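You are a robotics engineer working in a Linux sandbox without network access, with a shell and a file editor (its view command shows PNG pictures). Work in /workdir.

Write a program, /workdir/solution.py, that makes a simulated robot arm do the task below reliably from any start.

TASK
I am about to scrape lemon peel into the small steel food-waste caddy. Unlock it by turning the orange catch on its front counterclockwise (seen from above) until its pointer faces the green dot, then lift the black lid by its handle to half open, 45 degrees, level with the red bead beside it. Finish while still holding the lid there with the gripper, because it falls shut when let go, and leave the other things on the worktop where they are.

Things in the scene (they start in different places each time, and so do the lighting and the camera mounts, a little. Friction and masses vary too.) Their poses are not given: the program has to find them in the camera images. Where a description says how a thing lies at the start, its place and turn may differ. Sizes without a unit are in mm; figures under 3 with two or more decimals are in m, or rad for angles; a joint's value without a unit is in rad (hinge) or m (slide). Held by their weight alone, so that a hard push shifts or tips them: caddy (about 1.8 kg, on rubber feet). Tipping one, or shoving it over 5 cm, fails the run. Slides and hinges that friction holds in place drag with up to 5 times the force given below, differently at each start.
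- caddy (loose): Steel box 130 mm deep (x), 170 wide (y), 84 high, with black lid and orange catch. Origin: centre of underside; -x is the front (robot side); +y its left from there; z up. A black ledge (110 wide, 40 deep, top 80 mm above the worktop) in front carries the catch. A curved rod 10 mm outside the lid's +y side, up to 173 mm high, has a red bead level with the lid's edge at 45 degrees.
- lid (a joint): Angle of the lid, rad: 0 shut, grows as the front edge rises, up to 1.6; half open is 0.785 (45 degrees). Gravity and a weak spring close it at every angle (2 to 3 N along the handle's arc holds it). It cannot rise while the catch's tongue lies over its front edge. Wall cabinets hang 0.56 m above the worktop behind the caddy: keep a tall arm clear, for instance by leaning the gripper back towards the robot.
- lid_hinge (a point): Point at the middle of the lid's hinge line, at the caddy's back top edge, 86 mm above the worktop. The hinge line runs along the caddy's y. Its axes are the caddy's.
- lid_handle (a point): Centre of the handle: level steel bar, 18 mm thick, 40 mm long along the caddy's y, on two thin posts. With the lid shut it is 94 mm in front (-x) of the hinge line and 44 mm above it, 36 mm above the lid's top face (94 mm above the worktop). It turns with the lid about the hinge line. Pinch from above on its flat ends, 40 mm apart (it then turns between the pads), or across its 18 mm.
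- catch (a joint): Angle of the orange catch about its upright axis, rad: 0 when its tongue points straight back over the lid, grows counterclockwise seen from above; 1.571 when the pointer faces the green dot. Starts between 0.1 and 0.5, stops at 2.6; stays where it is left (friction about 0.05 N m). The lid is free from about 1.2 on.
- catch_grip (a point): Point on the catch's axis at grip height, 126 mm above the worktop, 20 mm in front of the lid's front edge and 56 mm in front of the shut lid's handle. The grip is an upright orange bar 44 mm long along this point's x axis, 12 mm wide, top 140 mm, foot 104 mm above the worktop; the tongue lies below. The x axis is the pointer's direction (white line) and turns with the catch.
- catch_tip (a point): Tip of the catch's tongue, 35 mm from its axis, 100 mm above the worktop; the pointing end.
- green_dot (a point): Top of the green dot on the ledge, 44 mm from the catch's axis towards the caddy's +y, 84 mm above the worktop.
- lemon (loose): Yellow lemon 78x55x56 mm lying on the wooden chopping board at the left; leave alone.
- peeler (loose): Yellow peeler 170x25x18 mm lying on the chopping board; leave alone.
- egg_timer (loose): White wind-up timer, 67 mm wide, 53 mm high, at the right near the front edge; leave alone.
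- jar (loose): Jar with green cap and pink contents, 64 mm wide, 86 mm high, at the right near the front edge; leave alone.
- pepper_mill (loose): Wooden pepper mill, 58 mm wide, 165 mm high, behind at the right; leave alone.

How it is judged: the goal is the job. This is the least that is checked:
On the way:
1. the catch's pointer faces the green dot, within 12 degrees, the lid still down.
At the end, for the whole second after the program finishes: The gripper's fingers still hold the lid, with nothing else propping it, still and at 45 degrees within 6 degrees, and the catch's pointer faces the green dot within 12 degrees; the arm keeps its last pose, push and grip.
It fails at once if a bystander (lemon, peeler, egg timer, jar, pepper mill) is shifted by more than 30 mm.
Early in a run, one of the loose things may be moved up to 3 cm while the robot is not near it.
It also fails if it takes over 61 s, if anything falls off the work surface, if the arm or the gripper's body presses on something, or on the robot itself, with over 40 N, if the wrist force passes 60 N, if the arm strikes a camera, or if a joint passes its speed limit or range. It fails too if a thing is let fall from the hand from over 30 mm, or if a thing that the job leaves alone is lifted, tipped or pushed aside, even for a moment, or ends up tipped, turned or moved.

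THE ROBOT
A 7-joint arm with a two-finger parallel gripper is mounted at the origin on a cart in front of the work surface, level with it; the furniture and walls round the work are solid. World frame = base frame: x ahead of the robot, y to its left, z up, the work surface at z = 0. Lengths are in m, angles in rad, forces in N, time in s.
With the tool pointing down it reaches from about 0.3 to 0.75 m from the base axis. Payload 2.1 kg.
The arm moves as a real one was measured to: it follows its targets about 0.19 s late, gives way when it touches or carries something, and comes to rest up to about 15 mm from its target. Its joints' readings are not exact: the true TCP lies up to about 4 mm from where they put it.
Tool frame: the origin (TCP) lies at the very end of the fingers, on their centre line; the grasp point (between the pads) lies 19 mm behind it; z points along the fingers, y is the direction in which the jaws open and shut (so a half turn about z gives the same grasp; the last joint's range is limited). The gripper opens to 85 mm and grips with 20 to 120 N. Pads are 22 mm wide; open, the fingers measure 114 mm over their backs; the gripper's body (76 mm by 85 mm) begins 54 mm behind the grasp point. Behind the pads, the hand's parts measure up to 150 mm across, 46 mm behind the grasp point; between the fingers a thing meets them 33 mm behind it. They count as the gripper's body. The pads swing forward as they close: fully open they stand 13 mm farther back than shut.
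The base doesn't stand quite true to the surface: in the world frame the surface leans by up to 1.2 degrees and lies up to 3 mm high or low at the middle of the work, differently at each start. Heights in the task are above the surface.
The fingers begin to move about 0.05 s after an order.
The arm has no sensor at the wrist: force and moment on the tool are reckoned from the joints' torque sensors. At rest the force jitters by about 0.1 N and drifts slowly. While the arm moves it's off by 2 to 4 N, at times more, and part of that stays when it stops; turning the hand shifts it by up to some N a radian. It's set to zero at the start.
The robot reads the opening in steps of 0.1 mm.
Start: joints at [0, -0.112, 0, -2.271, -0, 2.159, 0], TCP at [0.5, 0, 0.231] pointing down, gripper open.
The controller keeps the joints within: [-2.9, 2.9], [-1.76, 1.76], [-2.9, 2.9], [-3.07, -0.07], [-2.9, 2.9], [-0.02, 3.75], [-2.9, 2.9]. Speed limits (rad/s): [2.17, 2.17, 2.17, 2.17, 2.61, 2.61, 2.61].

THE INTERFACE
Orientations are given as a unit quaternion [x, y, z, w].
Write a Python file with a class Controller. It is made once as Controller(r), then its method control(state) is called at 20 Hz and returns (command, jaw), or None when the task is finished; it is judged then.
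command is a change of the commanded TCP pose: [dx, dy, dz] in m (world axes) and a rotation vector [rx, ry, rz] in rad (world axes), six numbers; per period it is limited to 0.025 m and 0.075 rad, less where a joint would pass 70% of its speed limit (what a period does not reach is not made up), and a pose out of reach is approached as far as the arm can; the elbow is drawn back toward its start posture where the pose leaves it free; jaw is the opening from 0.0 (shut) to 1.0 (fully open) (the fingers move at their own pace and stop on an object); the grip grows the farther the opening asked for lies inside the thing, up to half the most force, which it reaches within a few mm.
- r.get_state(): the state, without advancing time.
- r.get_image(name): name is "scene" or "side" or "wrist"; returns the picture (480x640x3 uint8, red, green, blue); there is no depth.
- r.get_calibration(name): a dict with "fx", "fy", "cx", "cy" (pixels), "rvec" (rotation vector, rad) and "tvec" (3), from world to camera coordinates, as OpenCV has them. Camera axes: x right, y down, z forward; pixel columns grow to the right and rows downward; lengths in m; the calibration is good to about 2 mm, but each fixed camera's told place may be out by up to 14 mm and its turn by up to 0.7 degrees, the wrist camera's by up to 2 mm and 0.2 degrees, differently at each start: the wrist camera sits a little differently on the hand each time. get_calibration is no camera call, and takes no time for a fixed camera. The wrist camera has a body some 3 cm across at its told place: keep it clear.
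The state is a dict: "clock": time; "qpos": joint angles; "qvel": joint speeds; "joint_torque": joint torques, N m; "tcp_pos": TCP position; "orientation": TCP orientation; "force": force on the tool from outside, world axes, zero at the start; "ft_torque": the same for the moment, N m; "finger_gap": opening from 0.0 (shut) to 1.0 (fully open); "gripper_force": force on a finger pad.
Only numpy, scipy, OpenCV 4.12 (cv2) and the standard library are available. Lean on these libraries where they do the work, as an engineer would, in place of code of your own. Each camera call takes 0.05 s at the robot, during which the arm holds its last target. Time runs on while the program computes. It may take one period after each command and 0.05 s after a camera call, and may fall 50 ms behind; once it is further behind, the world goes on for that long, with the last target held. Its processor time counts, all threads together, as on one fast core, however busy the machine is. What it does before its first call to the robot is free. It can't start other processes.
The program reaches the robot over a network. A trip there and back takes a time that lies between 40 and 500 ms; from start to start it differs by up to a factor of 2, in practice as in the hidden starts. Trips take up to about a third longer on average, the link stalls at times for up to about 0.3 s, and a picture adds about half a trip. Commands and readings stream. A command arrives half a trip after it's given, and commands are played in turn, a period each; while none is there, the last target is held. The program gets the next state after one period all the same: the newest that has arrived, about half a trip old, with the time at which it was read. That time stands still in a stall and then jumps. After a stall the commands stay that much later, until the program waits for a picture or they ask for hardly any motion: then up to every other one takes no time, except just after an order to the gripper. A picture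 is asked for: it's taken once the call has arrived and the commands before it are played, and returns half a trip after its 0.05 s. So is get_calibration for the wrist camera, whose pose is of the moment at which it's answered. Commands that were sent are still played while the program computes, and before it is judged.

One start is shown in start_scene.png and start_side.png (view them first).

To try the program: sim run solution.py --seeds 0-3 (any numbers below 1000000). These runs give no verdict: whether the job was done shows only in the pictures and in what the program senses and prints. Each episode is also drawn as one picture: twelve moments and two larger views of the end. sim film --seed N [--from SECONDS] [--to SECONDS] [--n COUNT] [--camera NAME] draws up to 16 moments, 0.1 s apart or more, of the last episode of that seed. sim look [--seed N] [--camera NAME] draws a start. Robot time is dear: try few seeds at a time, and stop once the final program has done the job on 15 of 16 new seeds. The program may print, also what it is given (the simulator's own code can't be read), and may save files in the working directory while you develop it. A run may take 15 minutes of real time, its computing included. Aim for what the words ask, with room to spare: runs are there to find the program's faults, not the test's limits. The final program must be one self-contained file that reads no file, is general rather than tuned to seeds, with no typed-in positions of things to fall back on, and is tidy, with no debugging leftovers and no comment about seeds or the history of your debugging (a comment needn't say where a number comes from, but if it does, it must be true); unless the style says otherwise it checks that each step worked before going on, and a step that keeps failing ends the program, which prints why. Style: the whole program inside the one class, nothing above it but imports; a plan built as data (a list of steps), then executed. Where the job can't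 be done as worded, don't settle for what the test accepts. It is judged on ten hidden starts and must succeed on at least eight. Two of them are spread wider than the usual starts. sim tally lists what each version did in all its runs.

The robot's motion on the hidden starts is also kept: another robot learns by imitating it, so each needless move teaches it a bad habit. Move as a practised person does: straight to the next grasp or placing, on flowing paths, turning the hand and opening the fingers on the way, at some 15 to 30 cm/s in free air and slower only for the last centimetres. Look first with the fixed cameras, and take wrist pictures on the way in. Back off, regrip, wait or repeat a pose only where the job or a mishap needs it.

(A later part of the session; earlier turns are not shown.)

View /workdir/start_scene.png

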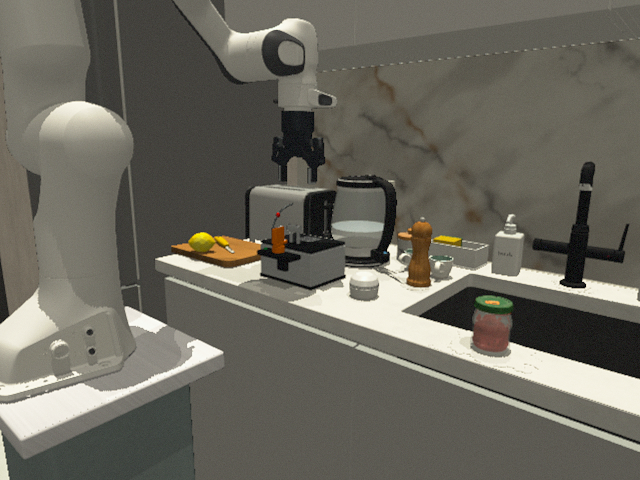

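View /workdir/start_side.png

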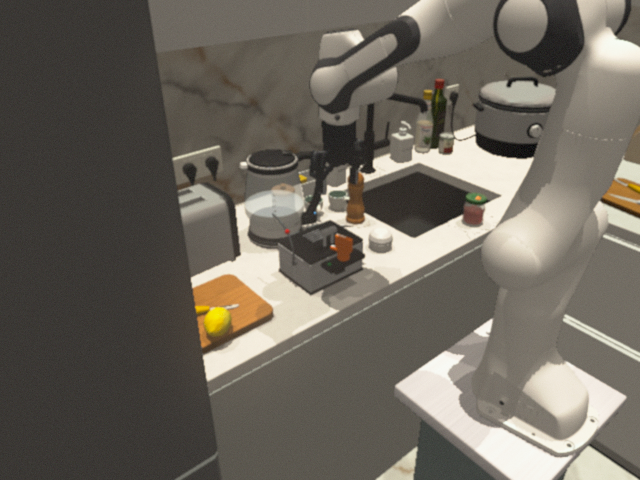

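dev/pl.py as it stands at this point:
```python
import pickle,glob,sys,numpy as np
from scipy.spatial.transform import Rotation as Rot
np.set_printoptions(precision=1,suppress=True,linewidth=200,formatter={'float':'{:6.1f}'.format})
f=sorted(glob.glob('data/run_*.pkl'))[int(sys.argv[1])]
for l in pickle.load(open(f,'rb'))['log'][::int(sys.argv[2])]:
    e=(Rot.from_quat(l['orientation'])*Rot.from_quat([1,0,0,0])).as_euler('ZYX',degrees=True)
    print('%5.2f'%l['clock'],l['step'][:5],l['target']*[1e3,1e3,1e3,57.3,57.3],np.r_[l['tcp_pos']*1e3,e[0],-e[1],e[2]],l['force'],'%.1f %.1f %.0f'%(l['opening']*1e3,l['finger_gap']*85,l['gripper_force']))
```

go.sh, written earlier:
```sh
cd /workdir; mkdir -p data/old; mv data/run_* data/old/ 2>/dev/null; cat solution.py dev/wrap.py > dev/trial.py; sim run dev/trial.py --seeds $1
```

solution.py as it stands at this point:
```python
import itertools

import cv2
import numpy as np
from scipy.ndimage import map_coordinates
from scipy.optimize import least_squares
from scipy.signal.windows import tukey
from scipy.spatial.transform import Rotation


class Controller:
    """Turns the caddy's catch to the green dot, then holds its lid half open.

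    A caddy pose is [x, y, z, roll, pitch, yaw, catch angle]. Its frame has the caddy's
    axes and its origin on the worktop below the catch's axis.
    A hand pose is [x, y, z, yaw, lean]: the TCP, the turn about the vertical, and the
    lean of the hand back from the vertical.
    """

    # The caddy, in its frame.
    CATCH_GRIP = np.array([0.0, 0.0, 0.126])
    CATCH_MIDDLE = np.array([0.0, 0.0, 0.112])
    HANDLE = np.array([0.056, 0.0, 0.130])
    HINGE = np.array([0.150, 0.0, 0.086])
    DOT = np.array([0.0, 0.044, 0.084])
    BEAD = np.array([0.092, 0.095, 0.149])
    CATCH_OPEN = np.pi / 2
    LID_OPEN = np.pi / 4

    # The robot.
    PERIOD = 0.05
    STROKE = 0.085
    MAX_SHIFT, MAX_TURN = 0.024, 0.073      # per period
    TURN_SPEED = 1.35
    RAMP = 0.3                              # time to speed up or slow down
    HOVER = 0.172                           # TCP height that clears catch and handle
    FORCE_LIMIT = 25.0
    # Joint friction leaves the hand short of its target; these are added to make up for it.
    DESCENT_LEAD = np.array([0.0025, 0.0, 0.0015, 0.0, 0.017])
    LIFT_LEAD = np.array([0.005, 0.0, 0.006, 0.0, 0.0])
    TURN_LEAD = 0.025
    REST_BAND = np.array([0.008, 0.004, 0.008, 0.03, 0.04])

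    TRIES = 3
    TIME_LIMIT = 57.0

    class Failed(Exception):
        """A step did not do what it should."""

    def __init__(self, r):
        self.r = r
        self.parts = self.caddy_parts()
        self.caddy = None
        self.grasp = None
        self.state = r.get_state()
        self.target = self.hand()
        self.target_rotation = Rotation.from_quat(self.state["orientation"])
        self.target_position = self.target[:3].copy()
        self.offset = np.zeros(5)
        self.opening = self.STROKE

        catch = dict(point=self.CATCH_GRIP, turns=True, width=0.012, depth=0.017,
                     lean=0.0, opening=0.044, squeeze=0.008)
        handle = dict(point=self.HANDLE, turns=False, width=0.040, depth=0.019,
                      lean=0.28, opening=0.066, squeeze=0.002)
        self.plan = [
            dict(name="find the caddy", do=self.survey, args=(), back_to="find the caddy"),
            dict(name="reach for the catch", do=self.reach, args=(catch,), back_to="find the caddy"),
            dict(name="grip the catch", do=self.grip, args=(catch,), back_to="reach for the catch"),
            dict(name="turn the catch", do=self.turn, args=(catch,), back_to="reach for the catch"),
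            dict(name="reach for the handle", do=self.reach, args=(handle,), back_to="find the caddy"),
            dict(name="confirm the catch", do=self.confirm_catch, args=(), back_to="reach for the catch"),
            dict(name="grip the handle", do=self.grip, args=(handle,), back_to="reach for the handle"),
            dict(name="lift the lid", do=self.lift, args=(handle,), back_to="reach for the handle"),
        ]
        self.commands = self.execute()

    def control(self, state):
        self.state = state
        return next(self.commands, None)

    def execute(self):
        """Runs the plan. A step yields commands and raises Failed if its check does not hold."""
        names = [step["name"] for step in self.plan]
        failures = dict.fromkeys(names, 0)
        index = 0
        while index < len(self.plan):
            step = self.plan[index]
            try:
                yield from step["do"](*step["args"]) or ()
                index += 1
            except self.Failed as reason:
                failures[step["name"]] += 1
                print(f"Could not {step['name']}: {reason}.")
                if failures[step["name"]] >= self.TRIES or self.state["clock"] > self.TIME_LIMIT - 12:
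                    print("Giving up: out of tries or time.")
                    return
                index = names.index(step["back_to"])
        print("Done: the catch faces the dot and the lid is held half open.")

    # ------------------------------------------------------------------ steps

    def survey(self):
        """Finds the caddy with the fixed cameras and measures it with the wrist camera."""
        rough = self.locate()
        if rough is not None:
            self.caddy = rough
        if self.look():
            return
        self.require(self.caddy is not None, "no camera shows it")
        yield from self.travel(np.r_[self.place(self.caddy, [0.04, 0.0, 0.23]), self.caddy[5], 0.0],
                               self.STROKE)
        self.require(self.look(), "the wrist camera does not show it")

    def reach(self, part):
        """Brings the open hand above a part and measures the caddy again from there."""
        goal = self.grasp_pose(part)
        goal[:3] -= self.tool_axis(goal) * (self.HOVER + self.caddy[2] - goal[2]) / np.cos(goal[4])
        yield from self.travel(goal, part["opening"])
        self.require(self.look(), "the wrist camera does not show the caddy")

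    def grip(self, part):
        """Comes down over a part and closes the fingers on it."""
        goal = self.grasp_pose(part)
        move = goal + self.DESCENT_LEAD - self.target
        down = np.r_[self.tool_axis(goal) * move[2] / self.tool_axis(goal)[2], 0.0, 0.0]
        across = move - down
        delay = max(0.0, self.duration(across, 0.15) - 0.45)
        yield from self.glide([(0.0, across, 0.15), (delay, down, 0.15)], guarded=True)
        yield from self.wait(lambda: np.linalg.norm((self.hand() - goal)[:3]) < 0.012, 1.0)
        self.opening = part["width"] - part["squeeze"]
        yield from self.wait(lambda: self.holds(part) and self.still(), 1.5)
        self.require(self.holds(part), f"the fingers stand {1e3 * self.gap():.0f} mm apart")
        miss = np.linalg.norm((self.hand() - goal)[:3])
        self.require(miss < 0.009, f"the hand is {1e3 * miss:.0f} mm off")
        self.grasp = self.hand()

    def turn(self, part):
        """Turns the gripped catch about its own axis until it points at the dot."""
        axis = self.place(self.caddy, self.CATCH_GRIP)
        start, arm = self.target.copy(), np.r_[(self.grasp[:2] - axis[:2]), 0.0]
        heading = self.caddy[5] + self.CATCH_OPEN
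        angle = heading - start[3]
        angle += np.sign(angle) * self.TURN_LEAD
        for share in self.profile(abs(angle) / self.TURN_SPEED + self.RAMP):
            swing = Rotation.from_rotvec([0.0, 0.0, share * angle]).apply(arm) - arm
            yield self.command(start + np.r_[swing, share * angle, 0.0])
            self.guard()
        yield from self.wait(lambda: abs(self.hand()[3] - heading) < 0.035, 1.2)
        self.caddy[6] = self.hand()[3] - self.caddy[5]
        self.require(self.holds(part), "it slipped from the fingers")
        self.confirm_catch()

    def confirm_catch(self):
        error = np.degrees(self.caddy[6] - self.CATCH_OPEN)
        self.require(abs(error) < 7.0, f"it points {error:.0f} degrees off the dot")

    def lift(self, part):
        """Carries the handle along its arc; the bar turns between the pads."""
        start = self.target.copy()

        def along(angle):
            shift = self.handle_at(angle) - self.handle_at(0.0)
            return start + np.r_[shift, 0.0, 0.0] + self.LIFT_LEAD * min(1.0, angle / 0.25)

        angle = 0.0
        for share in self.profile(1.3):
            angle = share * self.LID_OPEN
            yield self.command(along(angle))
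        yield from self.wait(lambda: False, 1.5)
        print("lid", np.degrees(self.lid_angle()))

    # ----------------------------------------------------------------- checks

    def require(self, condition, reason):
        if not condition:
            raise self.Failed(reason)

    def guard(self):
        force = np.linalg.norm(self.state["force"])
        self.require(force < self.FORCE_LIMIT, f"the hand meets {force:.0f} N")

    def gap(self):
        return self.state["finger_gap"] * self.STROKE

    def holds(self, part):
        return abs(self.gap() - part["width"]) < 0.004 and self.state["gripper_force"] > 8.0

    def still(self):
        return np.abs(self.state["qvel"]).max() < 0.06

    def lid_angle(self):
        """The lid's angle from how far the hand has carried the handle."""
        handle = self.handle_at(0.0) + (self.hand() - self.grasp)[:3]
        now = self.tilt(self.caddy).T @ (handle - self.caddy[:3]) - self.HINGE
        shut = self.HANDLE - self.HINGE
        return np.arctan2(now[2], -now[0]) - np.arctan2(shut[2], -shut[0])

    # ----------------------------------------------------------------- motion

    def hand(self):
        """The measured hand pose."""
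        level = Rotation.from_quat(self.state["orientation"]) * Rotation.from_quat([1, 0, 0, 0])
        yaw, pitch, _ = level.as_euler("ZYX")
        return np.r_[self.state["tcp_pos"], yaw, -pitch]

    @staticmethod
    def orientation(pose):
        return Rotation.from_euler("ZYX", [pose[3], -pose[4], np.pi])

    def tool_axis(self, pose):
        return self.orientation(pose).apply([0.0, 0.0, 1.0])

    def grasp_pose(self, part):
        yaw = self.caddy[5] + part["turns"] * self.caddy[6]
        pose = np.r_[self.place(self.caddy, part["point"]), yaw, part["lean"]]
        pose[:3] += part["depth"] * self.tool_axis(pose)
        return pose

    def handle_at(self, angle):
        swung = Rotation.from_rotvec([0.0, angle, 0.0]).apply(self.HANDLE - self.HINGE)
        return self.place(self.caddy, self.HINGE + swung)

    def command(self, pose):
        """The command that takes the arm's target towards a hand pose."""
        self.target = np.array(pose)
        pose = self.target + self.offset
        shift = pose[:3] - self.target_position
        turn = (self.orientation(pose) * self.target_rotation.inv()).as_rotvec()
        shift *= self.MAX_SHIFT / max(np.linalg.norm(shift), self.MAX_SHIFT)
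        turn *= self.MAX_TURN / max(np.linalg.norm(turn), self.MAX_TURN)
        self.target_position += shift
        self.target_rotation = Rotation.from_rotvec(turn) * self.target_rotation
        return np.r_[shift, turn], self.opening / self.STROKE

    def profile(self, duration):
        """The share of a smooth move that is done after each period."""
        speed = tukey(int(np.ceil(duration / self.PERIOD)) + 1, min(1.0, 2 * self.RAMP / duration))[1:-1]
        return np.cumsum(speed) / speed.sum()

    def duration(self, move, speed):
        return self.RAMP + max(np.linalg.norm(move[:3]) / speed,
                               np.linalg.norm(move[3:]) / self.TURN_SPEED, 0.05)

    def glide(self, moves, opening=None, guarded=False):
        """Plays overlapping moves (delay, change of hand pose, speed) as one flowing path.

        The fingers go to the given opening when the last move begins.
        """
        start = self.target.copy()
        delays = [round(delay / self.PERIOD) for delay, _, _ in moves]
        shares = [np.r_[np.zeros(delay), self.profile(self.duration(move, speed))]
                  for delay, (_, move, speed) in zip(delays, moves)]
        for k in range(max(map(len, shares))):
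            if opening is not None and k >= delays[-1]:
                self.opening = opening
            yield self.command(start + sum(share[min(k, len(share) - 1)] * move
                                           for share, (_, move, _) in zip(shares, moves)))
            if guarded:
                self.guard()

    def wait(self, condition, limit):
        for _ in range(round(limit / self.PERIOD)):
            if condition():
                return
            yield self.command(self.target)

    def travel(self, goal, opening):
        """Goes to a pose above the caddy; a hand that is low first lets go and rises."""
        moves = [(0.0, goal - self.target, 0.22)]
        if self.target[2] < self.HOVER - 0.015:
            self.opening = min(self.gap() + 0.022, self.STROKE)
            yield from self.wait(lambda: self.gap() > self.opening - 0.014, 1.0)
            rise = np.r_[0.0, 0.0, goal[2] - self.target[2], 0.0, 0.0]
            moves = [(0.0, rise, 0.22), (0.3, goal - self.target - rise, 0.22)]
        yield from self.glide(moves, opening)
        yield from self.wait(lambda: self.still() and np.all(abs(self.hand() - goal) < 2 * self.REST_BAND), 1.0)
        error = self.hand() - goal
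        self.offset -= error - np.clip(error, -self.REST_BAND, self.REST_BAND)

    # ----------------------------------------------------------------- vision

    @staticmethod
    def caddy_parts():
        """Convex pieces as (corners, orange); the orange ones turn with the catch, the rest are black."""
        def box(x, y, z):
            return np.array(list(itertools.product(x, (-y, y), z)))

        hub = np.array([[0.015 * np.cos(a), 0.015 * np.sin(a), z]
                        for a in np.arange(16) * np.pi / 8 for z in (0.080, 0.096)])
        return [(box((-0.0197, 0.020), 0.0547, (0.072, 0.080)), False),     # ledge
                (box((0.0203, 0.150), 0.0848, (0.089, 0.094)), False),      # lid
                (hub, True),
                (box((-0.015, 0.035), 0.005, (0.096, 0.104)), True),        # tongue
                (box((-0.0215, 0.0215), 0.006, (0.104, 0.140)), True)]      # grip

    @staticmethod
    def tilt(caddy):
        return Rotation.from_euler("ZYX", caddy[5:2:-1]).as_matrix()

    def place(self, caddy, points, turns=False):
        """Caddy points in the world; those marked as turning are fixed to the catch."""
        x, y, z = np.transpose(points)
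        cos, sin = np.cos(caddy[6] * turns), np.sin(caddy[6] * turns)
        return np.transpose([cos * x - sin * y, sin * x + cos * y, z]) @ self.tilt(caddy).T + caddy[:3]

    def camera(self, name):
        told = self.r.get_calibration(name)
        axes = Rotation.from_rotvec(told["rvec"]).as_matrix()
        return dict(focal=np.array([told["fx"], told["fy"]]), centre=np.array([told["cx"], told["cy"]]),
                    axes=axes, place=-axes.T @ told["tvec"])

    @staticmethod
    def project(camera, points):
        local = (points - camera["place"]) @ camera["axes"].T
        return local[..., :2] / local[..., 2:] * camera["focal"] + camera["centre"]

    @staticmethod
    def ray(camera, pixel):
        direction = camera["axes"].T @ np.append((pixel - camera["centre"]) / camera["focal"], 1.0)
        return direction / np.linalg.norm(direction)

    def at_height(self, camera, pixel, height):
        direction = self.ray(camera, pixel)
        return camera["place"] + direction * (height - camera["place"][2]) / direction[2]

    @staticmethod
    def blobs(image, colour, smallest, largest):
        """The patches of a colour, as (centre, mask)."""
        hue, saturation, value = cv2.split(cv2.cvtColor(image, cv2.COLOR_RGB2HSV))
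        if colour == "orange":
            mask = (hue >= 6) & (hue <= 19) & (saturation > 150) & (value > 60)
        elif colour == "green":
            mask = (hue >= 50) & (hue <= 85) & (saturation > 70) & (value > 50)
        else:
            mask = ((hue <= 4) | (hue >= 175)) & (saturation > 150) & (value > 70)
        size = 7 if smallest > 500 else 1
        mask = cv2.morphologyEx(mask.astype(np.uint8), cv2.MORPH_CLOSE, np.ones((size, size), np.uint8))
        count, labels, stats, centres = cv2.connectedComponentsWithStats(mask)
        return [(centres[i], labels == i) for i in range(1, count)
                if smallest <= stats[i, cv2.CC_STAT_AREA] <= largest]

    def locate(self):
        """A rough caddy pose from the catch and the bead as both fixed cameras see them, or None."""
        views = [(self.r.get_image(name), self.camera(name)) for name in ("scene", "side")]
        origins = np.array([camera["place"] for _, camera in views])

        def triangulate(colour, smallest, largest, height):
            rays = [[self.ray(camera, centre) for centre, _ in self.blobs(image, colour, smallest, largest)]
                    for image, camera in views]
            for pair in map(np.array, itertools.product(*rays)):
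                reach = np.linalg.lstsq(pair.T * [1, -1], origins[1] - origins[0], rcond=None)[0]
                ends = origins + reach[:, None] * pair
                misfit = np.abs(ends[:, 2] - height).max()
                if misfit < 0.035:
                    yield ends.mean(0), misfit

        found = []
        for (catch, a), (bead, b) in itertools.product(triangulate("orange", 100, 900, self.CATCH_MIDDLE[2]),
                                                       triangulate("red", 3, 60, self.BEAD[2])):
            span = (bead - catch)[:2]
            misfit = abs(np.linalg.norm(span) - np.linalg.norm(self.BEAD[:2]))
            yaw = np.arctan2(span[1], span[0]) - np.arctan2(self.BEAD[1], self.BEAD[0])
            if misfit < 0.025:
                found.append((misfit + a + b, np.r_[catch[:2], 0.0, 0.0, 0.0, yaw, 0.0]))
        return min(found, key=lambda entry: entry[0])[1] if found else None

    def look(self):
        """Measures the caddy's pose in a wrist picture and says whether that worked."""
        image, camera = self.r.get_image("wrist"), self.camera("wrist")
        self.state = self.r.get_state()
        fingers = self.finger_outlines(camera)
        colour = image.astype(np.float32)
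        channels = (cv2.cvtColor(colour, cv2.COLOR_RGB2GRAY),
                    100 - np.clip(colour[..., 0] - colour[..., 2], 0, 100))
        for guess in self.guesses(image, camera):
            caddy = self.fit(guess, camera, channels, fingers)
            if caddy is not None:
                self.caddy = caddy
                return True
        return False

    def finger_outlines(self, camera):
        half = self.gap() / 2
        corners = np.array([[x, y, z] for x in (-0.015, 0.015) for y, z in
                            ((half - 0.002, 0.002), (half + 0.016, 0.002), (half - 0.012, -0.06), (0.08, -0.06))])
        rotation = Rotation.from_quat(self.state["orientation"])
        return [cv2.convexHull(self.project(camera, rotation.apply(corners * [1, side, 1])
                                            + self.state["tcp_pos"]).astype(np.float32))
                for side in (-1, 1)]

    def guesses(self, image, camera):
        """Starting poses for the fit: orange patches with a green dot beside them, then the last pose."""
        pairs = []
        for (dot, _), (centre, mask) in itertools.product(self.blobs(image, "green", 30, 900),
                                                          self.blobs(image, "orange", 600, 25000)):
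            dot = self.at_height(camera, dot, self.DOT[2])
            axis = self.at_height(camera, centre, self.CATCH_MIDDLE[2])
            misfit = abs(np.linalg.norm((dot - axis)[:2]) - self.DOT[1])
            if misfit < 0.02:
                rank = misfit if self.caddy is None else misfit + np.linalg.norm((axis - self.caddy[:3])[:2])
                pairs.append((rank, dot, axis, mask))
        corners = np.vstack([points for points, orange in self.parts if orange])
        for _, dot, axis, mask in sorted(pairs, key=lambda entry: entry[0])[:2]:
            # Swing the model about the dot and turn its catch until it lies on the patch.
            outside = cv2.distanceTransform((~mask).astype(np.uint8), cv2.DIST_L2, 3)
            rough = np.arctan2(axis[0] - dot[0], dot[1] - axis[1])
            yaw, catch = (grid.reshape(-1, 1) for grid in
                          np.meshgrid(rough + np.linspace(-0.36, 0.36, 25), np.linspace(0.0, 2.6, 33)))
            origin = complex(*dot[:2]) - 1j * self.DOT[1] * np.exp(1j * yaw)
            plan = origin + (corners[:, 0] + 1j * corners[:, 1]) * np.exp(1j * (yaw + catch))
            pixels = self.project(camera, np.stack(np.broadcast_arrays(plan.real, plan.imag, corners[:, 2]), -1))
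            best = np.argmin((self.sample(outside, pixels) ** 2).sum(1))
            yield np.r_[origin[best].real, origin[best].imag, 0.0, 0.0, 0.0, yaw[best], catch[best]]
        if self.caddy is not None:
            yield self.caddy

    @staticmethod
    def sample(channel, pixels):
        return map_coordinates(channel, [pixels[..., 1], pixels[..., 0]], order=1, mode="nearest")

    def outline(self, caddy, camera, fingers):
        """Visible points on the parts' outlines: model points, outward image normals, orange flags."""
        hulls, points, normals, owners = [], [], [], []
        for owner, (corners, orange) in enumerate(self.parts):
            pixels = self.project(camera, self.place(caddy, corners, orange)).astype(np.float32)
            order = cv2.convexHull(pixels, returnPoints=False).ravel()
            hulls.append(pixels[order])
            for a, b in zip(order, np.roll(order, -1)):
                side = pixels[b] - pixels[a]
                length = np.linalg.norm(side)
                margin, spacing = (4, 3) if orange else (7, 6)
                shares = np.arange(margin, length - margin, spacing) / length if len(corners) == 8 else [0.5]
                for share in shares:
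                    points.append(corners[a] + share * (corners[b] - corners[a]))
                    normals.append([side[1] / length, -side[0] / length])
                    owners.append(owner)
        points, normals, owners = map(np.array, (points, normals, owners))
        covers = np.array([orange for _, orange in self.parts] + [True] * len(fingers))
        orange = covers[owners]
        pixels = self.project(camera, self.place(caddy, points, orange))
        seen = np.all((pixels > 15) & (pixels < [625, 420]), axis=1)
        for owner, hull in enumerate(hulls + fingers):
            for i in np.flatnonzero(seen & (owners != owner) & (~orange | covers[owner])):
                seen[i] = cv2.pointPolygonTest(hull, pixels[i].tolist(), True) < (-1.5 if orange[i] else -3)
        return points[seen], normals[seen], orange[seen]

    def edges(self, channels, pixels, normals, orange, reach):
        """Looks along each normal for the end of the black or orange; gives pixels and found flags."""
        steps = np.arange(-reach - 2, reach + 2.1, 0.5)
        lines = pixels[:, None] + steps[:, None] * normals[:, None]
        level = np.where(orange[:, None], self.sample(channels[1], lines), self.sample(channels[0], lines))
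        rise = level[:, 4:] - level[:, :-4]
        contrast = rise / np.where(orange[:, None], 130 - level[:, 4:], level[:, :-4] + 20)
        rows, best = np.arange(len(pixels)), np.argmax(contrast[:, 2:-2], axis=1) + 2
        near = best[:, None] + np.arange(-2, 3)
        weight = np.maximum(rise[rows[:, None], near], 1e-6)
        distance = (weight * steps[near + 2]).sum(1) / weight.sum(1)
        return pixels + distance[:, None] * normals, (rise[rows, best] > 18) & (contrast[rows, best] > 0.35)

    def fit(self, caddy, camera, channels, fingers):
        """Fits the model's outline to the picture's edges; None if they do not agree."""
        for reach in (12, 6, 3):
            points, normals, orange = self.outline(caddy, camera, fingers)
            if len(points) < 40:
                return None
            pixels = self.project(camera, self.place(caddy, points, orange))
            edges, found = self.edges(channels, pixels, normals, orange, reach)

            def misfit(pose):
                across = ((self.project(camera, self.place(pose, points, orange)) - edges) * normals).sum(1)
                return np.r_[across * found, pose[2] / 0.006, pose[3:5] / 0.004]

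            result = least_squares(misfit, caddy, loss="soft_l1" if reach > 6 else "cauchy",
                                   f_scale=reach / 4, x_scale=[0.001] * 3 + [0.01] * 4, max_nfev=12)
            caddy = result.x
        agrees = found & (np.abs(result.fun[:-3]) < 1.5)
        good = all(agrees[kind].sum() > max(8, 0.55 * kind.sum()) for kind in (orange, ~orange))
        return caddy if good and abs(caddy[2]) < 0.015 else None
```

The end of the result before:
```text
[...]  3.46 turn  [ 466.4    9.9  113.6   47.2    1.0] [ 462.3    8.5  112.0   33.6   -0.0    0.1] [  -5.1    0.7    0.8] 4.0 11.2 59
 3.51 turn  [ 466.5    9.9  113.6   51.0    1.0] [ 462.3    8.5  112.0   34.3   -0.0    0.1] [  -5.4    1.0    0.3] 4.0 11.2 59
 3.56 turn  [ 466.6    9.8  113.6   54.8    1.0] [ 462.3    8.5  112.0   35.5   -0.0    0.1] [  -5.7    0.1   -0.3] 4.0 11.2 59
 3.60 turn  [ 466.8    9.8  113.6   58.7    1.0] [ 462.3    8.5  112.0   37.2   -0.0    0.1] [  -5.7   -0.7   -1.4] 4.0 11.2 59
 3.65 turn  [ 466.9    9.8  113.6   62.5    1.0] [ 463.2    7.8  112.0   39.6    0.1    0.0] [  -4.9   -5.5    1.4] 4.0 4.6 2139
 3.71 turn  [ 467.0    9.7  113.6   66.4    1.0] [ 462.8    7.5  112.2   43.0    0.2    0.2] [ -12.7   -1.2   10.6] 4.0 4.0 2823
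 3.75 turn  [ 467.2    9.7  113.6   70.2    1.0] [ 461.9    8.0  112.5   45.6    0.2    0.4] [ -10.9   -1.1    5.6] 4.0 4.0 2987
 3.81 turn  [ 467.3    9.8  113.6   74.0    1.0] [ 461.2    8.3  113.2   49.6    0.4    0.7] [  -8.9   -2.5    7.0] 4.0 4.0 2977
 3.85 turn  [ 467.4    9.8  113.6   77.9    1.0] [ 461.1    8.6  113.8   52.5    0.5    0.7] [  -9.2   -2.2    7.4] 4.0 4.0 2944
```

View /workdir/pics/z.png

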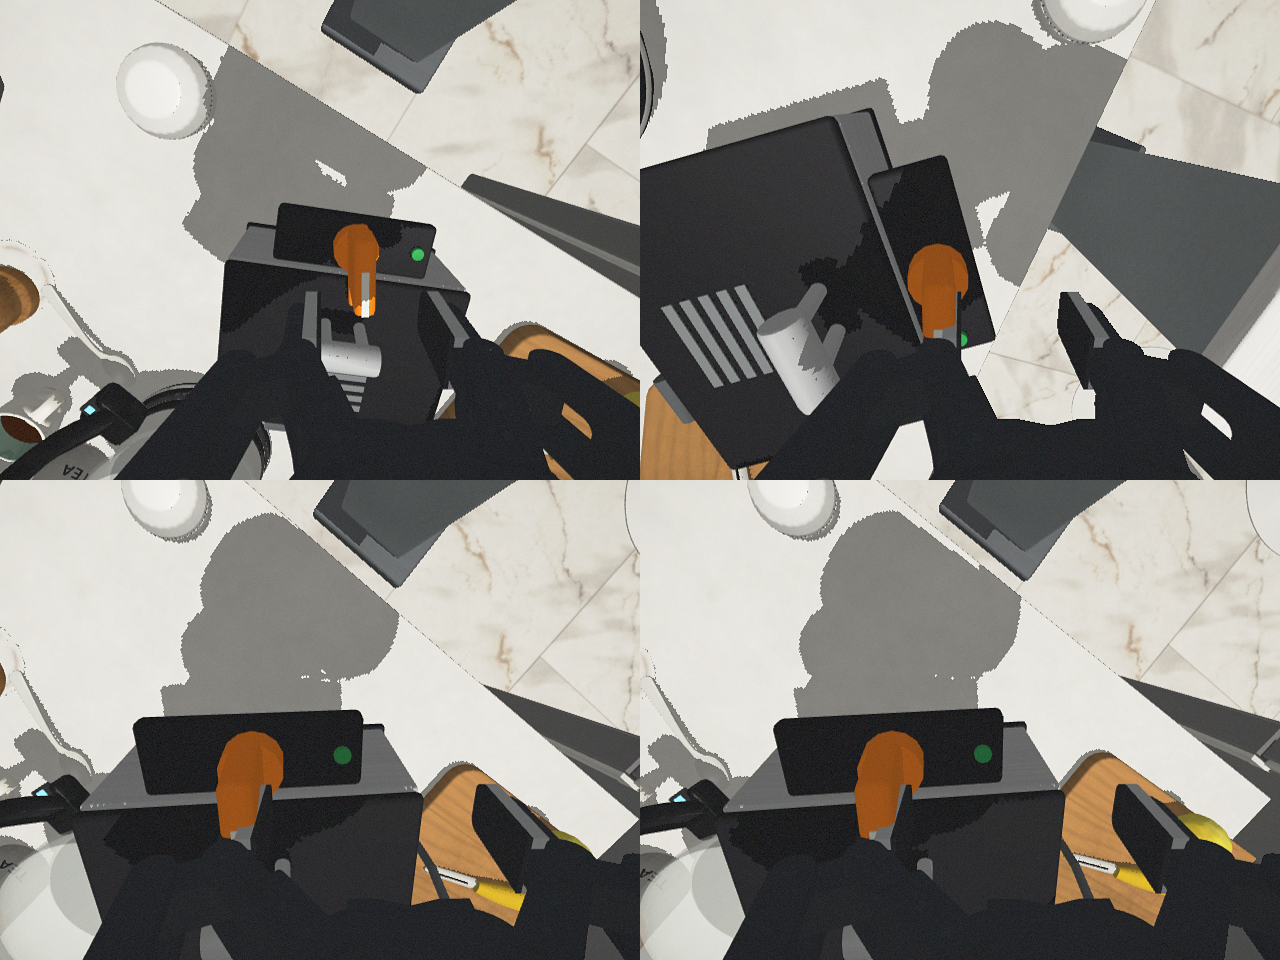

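```bash
cd /workdir; python3 - <<'E'
s=open('solution.py').read()
s=s.replace("opening=0.044, squeeze=0.008","opening=0.044, squeeze=0.0015")
s=s.replace("""            rise = np.r_[""","""            self.require(self.state["gripper_force"] < 8.0, "the fingers have not come free")
            rise = np.r_[""")
s=s.replace("""lambda: self.gap() > self.opening - 0.014, 1.0)""","""lambda: self.gap() > self.opening - 0.019 and self.state["gripper_force"] < 8.0, 1.0)""")
s=s.replace("yield from self.glide(moves, opening)","yield from self.glide(moves, opening, True)")
open('solution.py','w').write(s)
E
bash dev/go.sh 0; python3 dev/pl.py 0 2
```

```text
seed 0: ran (14.11 s, 0.57 s of it while the program computed)
  peaks (forces smoothed over 0.04 s; joint_speed as a share of its limit): {'wrist_N': 9.85, 'joint_speed': 0.52}
  printed:
    rough [0.4674 0.0152 0.     0.     0.     0.3776 0.    ]
    look t=0.51 True [0.4623 0.0078 0.0019 0.0006 0.0023 0.3918 0.1698] cpu 0.08
    look t=1.90 True [0.4622 0.0099 0.0028 0.0018 0.0085 0.3971 0.1917] cpu 0.22
    grip the catch t=3.22 miss [-1.1538 -1.7885 -0.1375 -8.5659 -0.779 ] gap 11.3 F 42
    Could not reach for the handle: the fingers have not come free.
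    rough [0.4989 0.0095 0.     0.     0.     0.7679 0.    ]
    look t=6.26 False [0.4989 0.0095 0.     0.     0.     0.7679 0.    ] cpu 0.29
    Could not find the caddy: the fingers have not come free.
    rough [0.5068 0.0154 0.     0.     0.     0.8665 0.    ]
    look t=7.92 False [0.5068 0.0154 0.     0.     0.     0.8665 0.    ] cpu 0.20
    Could not find the caddy: the fingers have not come free.
    rough [0.5129 0.0215 0.     0.     0.     0.9464 0.    ]
    look t=9.56 True [ 0.5061  0.0124  0.0048 -0.0293  0.0556  0.9342  0.6145] cpu 0.15
    Could not reach for the catch: the fingers have not come free.
    rough [0.514  0.0235 0.     0.     0.     0.9521 0.    ]
    look t=11.14 False [0.514  0.0235 0.     0.     0.     0.9521 0.    ] cpu 0.17
    Could not find the caddy: the fingers have not come free.
    Giving up: out of tries or time.
    end t=12.27 lid(kin) -6.2
seed 0 drawn, picture: /workdir/pics/film_10_0.png
1 run
 0.00 reach [ 499.4    0.1  229.2    0.2   -0.2] [ 499.7    0.0  229.6   -0.0   -0.2   -0.0] [   0.0    0.0    0.0] 44.0 85.0 0
 0.61 reach [ 496.5    0.7  224.7    2.8   -0.2] [ 499.7   -0.0  229.6    0.0   -0.2   -0.0] [   0.1   -0.2    0.2] 44.0 85.0 0
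 0.70 reach [ 489.6    2.1  214.5    8.7   -0.1] [ 499.7   -0.0  229.6   -0.0   -0.2    0.0] [  -0.2   -0.4    0.0] 44.0 75.1 0
 0.80 reach [ 481.1    3.9  201.7   16.1   -0.1] [ 499.2    0.0  229.0    0.4   -0.3    0.0] [  -0.0    0.6    0.7] 44.0 61.2 0
 0.91 reach [ 472.7    5.7  189.0   23.5   -0.1] [ 496.0    0.0  225.3    2.7   -0.7    0.0] [  -0.5    0.0   -0.3] 44.0 45.3 0
 1.01 reach [ 465.8    7.2  178.7   29.4   -0.0] [ 492.3    0.3  218.3    6.7   -0.8    0.1] [  -0.4    0.4   -0.1] 44.0 44.0 0
 1.10 reach [ 462.9    7.8  174.2   32.0   -0.0] [ 487.3    1.4  207.7   12.2   -0.9    0.2] [  -1.3    0.3   -0.4] 44.0 44.0 0
 1.21 reach [ 462.6    7.9  173.9   32.2    0.0] [ 479.2    3.8  192.5   19.5   -1.0    0.3] [  -1.7    0.1   -0.7] 44.0 44.0 0
 1.31 reach [ 462.6    7.9  173.9   32.2    0.0] [ 471.3    6.1  179.5   25.3   -1.1    0.5] [  -4.5    1.0   -0.8] 44.0 44.0 0
 1.41 reach [ 462.6    7.9  173.9   32.2    0.0] [ 465.7    7.6  171.1   28.8   -1.2    0.6] [  -3.6    2.2   -2.2] 44.0 44.0 0
 1.51 reach [ 462.6    7.9  173.9   32.2    0.0] [ 463.5    8.1  168.1   30.4   -1.2    0.7] [  -3.2    0.7   -1.3] 44.0 44.0 0
 1.61 reach [ 462.6    7.9  173.9   32.2    0.0] [ 463.5    8.1  168.5   31.0   -1.2    0.7] [  -3.2    0.6   -0.8] 44.0 44.0 0
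 2.07 grip  [ 463.3    8.4  171.9   32.5    0.2] [ 464.3    8.0  170.8   31.4   -0.9    0.5] [  -2.3    0.8   -2.0] 44.0 44.0 0
 2.16 grip  [ 465.0    9.6  163.8   33.4    0.8] [ 464.3    8.0  170.8   31.4   -0.9    0.5] [  -2.4    1.1   -2.0] 44.0 44.0 0
 2.25 grip  [ 465.8   10.1  150.6   33.7    1.0] [ 464.3    8.0  170.7   31.5   -0.9    0.5] [  -3.0    1.1   -1.8] 44.0 44.0 0
 2.36 grip  [ 465.8   10.1  136.6   33.7    1.0] [ 465.1    8.1  169.7   31.9   -0.6    0.4] [  -3.1    0.5   -2.2] 44.0 44.0 0
 2.47 grip  [ 465.8   10.1  123.3   33.7    1.0] [ 465.5    8.1  164.9   32.6   -0.0    0.0] [  -3.6    0.5    0.1] 44.0 44.0 0
 2.57 grip  [ 465.8   10.1  115.3   33.7    1.0] [ 464.6    8.0  155.3   33.0    0.3   -0.2] [  -2.8    0.2    0.4] 44.0 44.0 0
 2.66 grip  [ 465.8   10.1  113.3   33.7    1.0] [ 463.5    8.0  143.1   33.1    0.4   -0.2] [  -4.4    0.0   -0.5] 44.0 44.0 0
 2.76 grip  [ 465.8   10.1  113.3   33.7    1.0] [ 462.5    8.0  129.2   33.2    0.3   -0.2] [  -3.6   -0.0   -1.2] 44.0 44.0 0
 2.87 grip  [ 465.8   10.1  113.3   33.7    1.0] [ 462.0    8.0  117.6   33.3    0.0   -0.0] [  -4.8   -0.9   -1.4] 10.5 44.0 0
 2.97 grip  [ 465.8   10.1  113.3   33.7    1.0] [ 462.0    8.0  112.4   33.3   -0.1    0.1] [  -2.9    0.7   -0.7] 10.5 40.5 0
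 3.07 grip  [ 465.8   10.1  113.3   33.7    1.0] [ 462.0    8.0  111.4   33.3   -0.1    0.1] [  -2.7    0.8   -1.0] 10.5 25.8 0
 3.15 grip  [ 465.8   10.1  113.3   33.7    1.0] [ 462.2    8.0  111.5   33.3   -0.1    0.1] [  -6.4    6.4    4.8] 10.5 13.4 5
 3.26 turn  [ 465.8   10.1  113.3   34.9    1.0] [ 462.1    8.4  111.7   33.3   -0.0    0.1] [  -4.9    0.5    1.1] 10.5 11.3 42
 3.36 turn  [ 466.0   10.0  113.3   39.7    1.0] [ 462.1    8.4  111.7   33.3   -0.0    0.1] [  -5.2    0.3    0.8] 10.5 11.3 42
 3.46 turn  [ 466.2    9.9  113.3   47.1    1.0] [ 462.1    8.4  111.7   33.4   -0.0    0.1] [  -5.7    0.8    1.4] 10.5 11.3 42
 3.57 turn  [ 466.5    9.8  113.3   54.8    1.0] [ 462.4    8.2  111.7   35.5    0.0    0.1] [  -2.3   -1.2   -5.8] 10.5 10.8 967
 3.67 turn  [ 466.8    9.8  113.3   62.4    1.0] [ 462.6    7.9  111.5   39.9    0.2    0.1] [  -9.0   -1.5    2.7] 10.5 10.5 2990
 3.76 turn  [ 467.1    9.8  113.3   70.1    1.0] [ 463.0    8.2  112.2   45.4    0.5    0.4] [ -10.0   -1.6    6.3] 10.5 10.5 3128
 3.86 turn  [ 467.3    9.8  113.3   77.8    1.0] [ 463.4    8.3  113.4   52.3    0.8    0.3] [  -9.9   -3.1    6.1] 10.5 10.5 3074
 3.97 turn  [ 467.6    9.9  113.3   85.5    1.0] [ 462.2    7.3  113.6   60.0    0.8    0.5] [ -10.8   -3.6    6.1] 10.5 10.5 3040
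 4.07 turn  [ 467.9   10.0  113.3   93.2    1.0] [ 460.6    6.0  113.6   67.5    0.7    0.7] [ -11.8   -4.6    8.2] 10.5 10.5 3023
 4.17 turn  [ 468.1   10.2  113.3  100.8    1.0] [ 459.6    4.6  113.7   75.0    0.7    0.9] [ -10.3   -5.2    5.0] 10.5 10.5 3016
 4.27 turn  [ 468.3   10.3  113.3  108.2    1.0] [ 459.6    3.8  114.0   82.6    0.8    0.8] [  -7.1   -8.4    2.0] 10.5 10.5 3011
 4.36 turn  [ 468.5   10.5  113.3  113.0    1.0] [ 460.7    3.2  114.5   89.6    0.9    0.6] [  -6.6   -9.3   -1.4] 10.5 10.5 3007
 4.46 turn  [ 468.5   10.5  113.3  114.2    1.0] [ 462.8    2.7  114.3   97.2    1.0    0.5] [  -4.7  -11.0    1.1] 10.5 10.5 3007
 4.56 turn  [ 468.5   10.5  113.3  114.2    1.0] [ 464.6    1.9  113.8  104.1    1.0    0.4] [  -5.3  -11.0    0.2] 10.5 10.5 3004
 4.66 turn  [ 468.5   10.5  113.3  114.2    1.0] [ 466.0    1.7  113.4  108.9    1.1    0.3] [  -6.3  -11.6    0.0] 10.5 10.5 3003
 4.77 reach [ 468.5   10.5  113.3  114.2    1.0] [ 466.9    1.7  113.2  111.3    1.1    0.2] [  -5.4  -12.1   -0.0] 32.5 10.5 2997
 4.86 reach [ 468.5   10.5  113.3  114.2    1.0] [ 467.1    1.7  113.2  112.1    1.1    0.2] [  -5.7  -12.8    0.1] 32.5 10.5 2995
 4.96 reach [ 468.5   10.5  113.3  114.2    1.0] [ 466.1    1.2  112.8  112.5    1.1    0.4] [  -9.1  -14.7    2.3] 32.5 18.8 2999
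 5.06 reach [ 468.5   10.5  113.3  114.2    1.0] [ 464.2    0.4  112.2  112.7    1.3    0.7] [  -3.5   -9.2   -0.9] 32.5 32.0 3001
 5.16 reach [ 468.5   10.5  113.3  114.2    1.0] [ 464.8    1.3  112.5  112.9    1.3    0.7] [  -5.4  -10.9   -0.9] 32.5 32.5 2995
 5.26 reach [ 468.5   10.5  113.3  114.2    1.0] [ 464.9    1.3  112.4  112.9    1.3    0.7] [  -6.7  -12.6    1.3] 32.5 32.5 2993
 5.37 reach [ 468.5   10.5  113.3  114.2    1.0] [ 464.9    1.3  112.4  112.9    1.3    0.7] [  -6.5  -12.5    1.1] 32.5 32.5 2994
 5.47 reach [ 468.5   10.5  113.3  114.2    1.0] [ 464.9    1.3  112.4  112.9    1.3    0.7] [  -6.7  -12.4    1.1] 32.5 32.5 2994
 5.56 reach [ 468.5   10.5  113.3  114.2    1.0] [ 464.9    1.3  112.4  112.9    1.3    0.7] [  -6.4  -12.5    1.0] 32.5 32.5 2994
 5.67 reach [ 468.5   10.5  113.3  114.2    1.0] [ 464.9    1.3  112.4  112.9    1.3    0.7] [  -6.5  -12.5    1.1] 32.5 32.5 2994
 5.76 find  [ 468.5   10.5  113.3  114.2    1.0] [ 464.9    1.3  112.4  112.9    1.3    0.7] [  -6.5  -12.6    0.8] 54.5 32.5 2994
 6.51 find  [ 468.5   10.5  113.3  114.2    1.0] [ 464.9    1.3  112.4  112.9    1.3    0.7] [  -6.5  -12.6    0.8] 54.5 32.5 2994
 6.62 find  [ 468.5   10.5  113.3  114.2    1.0] [ 463.1    1.0  111.4  112.8    1.4    1.0] [  -9.0  -12.1   -0.2] 54.5 44.5 2996
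 6.72 find  [ 468.5   10.5  113.3  114.2    1.0] [ 462.5    1.5  109.8  112.9    1.5    1.2] [  -5.8   -8.4   -0.1] 54.5 54.4 2990
 6.82 find  [ 468.5   10.5  113.3  114.2    1.0] [ 463.4    2.5  110.2  113.0    1.5    1.2] [  -7.0   -9.8   -2.0] 54.5 54.4 2995
 6.92 find  [ 468.5   10.5  113.3  114.2    1.0] [ 463.4    2.5  110.1  113.0    1.5    1.2] [  -7.0  -10.1   -1.4] 54.5 54.4 2994
 7.02 find  [ 468.5   10.5  113.3  114.2    1.0] [ 463.4    2.5  110.1  113.0    1.5    1.2] [  -7.0   -9.9   -1.5] 54.5 54.4 2994
 7.12 find  [ 468.5   10.5  113.3  114.2    1.0] [ 463.4    2.5  110.1  113.0    1.5    1.2] [  -6.9   -9.7   -1.4] 54.5 54.4 2994
 7.21 find  [ 468.5   10.5  113.3  114.2    1.0] [ 463.4    2.5  110.1  113.0    1.5    1.2] [  -7.1   -9.7   -1.4] 54.5 54.4 2994
 7.31 find  [ 468.5   10.5  113.3  114.2    1.0] [ 463.4    2.5  110.1  113.0    1.5    1.2] [  -6.7  -10.0   -1.7] 54.5 54.4 2994
 7.41 find  [ 468.5   10.5  113.3  114.2    1.0] [ 463.4    2.5  110.1  113.0    1.5    1.2] [  -6.9  -10.0   -1.5] 76.4 54.4 2994
 8.12 find  [ 468.5   10.5  113.3  114.2    1.0] [ 463.4    2.5  110.1  113.0    1.5    1.2] [  -6.3   -9.6   -1.6] 76.4 54.4 2994
 8.22 find  [ 468.5   10.5  113.3  114.2    1.0] [ 461.0    2.5  107.9  113.0    1.6    1.5] [  -9.3  -11.9   -1.9] 76.4 66.1 2995
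 8.32 find  [ 468.5   10.5  113.3  114.2    1.0] [ 459.5    3.1  104.8  113.1    1.8    1.9] [  -5.9  -10.3    0.1] 76.4 76.2 2991
 8.43 find  [ 468.5   10.5  113.3  114.2    1.0] [ 460.2    3.7  105.0  113.2    1.7    1.8] [  -7.2  -10.0   -2.8] 76.4 76.4 2995
 8.51 find  [ 468.5   10.5  113.3  114.2    1.0] [ 460.2    3.7  104.9  113.2    1.7    1.8] [  -6.6   -9.8   -2.5] 76.4 76.4 2997
 8.62 find  [ 468.5   10.5  113.3  114.2    1.0] [ 460.2    3.7  104.9  113.2    1.7    1.8] [  -7.1  -10.2   -2.3] 76.4 76.4 2995
 8.72 find  [ 468.5   10.5  113.3  114.2    1.0] [ 460.2    3.7  104.9  113.2    1.7    1.8] [  -7.1  -10.1   -2.1] 76.4 76.4 2994
 8.82 find  [ 468.5   10.5  113.3  114.2    1.0] [ 460.2    3.7  104.9  113.2    1.7    1.8] [  -7.4  -10.0   -2.3] 76.4 76.4 2993
 8.93 find  [ 468.5   10.5  113.3  114.2    1.0] [ 460.2    3.7  104.9  113.2    1.7    1.8] [  -7.2  -10.1   -2.0] 76.4 76.4 2993
 9.03 reach [ 468.5   10.5  113.3  114.2    1.0] [ 460.2    3.7  104.9  113.2    1.7    1.8] [  -7.2  -10.2   -2.1] 85.0 76.4 2993
 9.73 reach [ 468.5   10.5  113.3  114.2    1.0] [ 460.2    3.7  104.9  113.2    1.7    1.8] [  -7.3  -10.2   -2.2] 85.0 76.4 2993
 9.82 reach [ 468.5   10.5  113.3  114.2    1.0] [ 457.4    3.8  102.5  113.2    1.9    2.2] [  -5.3   -9.1   -4.3] 85.0 84.7 2989
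 9.93 reach [ 468.5   10.5  113.3  114.2    1.0] [ 457.4    3.7  102.1  113.2    1.9    2.2] [  -6.0  -10.1   -2.1] 85.0 84.8 2993
10.03 reach [ 468.5   10.5  113.3  114.2    1.0] [ 457.4    3.7  102.1  113.2    1.9    2.2] [  -6.9  -10.6   -2.3] 85.0 84.8 2993
10.12 reach [ 468.5   10.5  113.3  114.2    1.0] [ 457.4    3.7  102.1  113.2    1.9    2.2] [  -6.7  -10.2   -2.1] 85.0 84.8 2993
10.23 reach [ 468.5   10.5  113.3  114.2    1.0] [ 457.4    3.7  102.1  113.2    1.9    2.2] [  -6.7  -10.5   -1.9] 85.0 84.8 2993
10.32 reach [ 468.5   10.5  113.3  114.2    1.0] [ 457.4    3.7  102.1  113.2    1.9    2.2] [  -6.8  -10.3   -1.8] 85.0 84.8 2993
10.43 reach [ 468.5   10.5  113.3  114.2    1.0] [ 457.4    3.7  102.1  113.2    1.9    2.2] [  -6.6  -10.6   -2.0] 85.0 84.8 2993
10.53 reach [ 468.5   10.5  113.3  114.2    1.0] [ 457.4    3.7  102.1  113.2    1.9    2.2] [  -6.6  -10.3   -2.0] 85.0 84.8 2993
10.62 find  [ 468.5   10.5  113.3  114.2    1.0] [ 457.4    3.7  102.1  113.2    1.9    2.2] [  -6.8  -10.4   -1.9] 85.0 84.8 2993
11.38 find  [ 468.5   10.5  113.3  114.2    1.0] [ 457.4    3.7  102.1  113.2    1.9    2.2] [  -6.7  -10.6   -2.1] 85.0 84.8 2993
11.47 find  [ 468.5   10.5  113.3  114.2    1.0] [ 457.4    3.7  102.1  113.2    1.9    2.2] [  -6.8  -10.4   -2.1] 85.0 84.8 2993
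11.57 find  [ 468.5   10.5  113.3  114.2    1.0] [ 457.4    3.7  102.1  113.2    1.9    2.2] [  -6.8  -10.4   -1.9] 85.0 84.8 2993
11.67 find  [ 468.5   10.5  113.3  114.2    1.0] [ 457.4    3.7  102.1  113.2    1.9    2.2] [  -6.8  -10.6   -1.9] 85.0 84.8 2993
11.78 find  [ 468.5   10.5  113.3  114.2    1.0] [ 457.4    3.7  102.1  113.2    1.9    2.2] [  -6.5  -10.3   -1.9] 85.0 84.8 2993
11.87 find  [ 468.5   10.5  113.3  114.2    1.0] [ 457.4    3.7  102.1  113.2    1.9    2.2] [  -6.8  -10.5   -1.8] 85.0 84.8 2993
11.97 find  [ 468.5   10.5  113.3  114.2    1.0] [ 457.4    3.7  102.1  113.2    1.9    2.2] [  -6.6  -10.6   -2.1] 85.0 84.8 2993
12.07 find  [ 468.5   10.5  113.3  114.2    1.0] [ 457.4    3.7  102.1  113.2    1.9    2.2] [  -6.7  -10.2   -2.0] 85.0 84.8 2993
12.17 find  [ 468.5   10.5  113.3  114.2    1.0] [ 457.4    3.7  102.1  113.2    1.9    2.2] [  -6.7  -10.4   -2.0] 85.0 84.8 2993
12.27 find  [ 468.5   10.5  113.3  114.2    1.0] [ 457.4    3.7  102.1  113.2    1.9    2.2] [  -6.7  -10.7   -2.0] 85.0 84.8 2993
```

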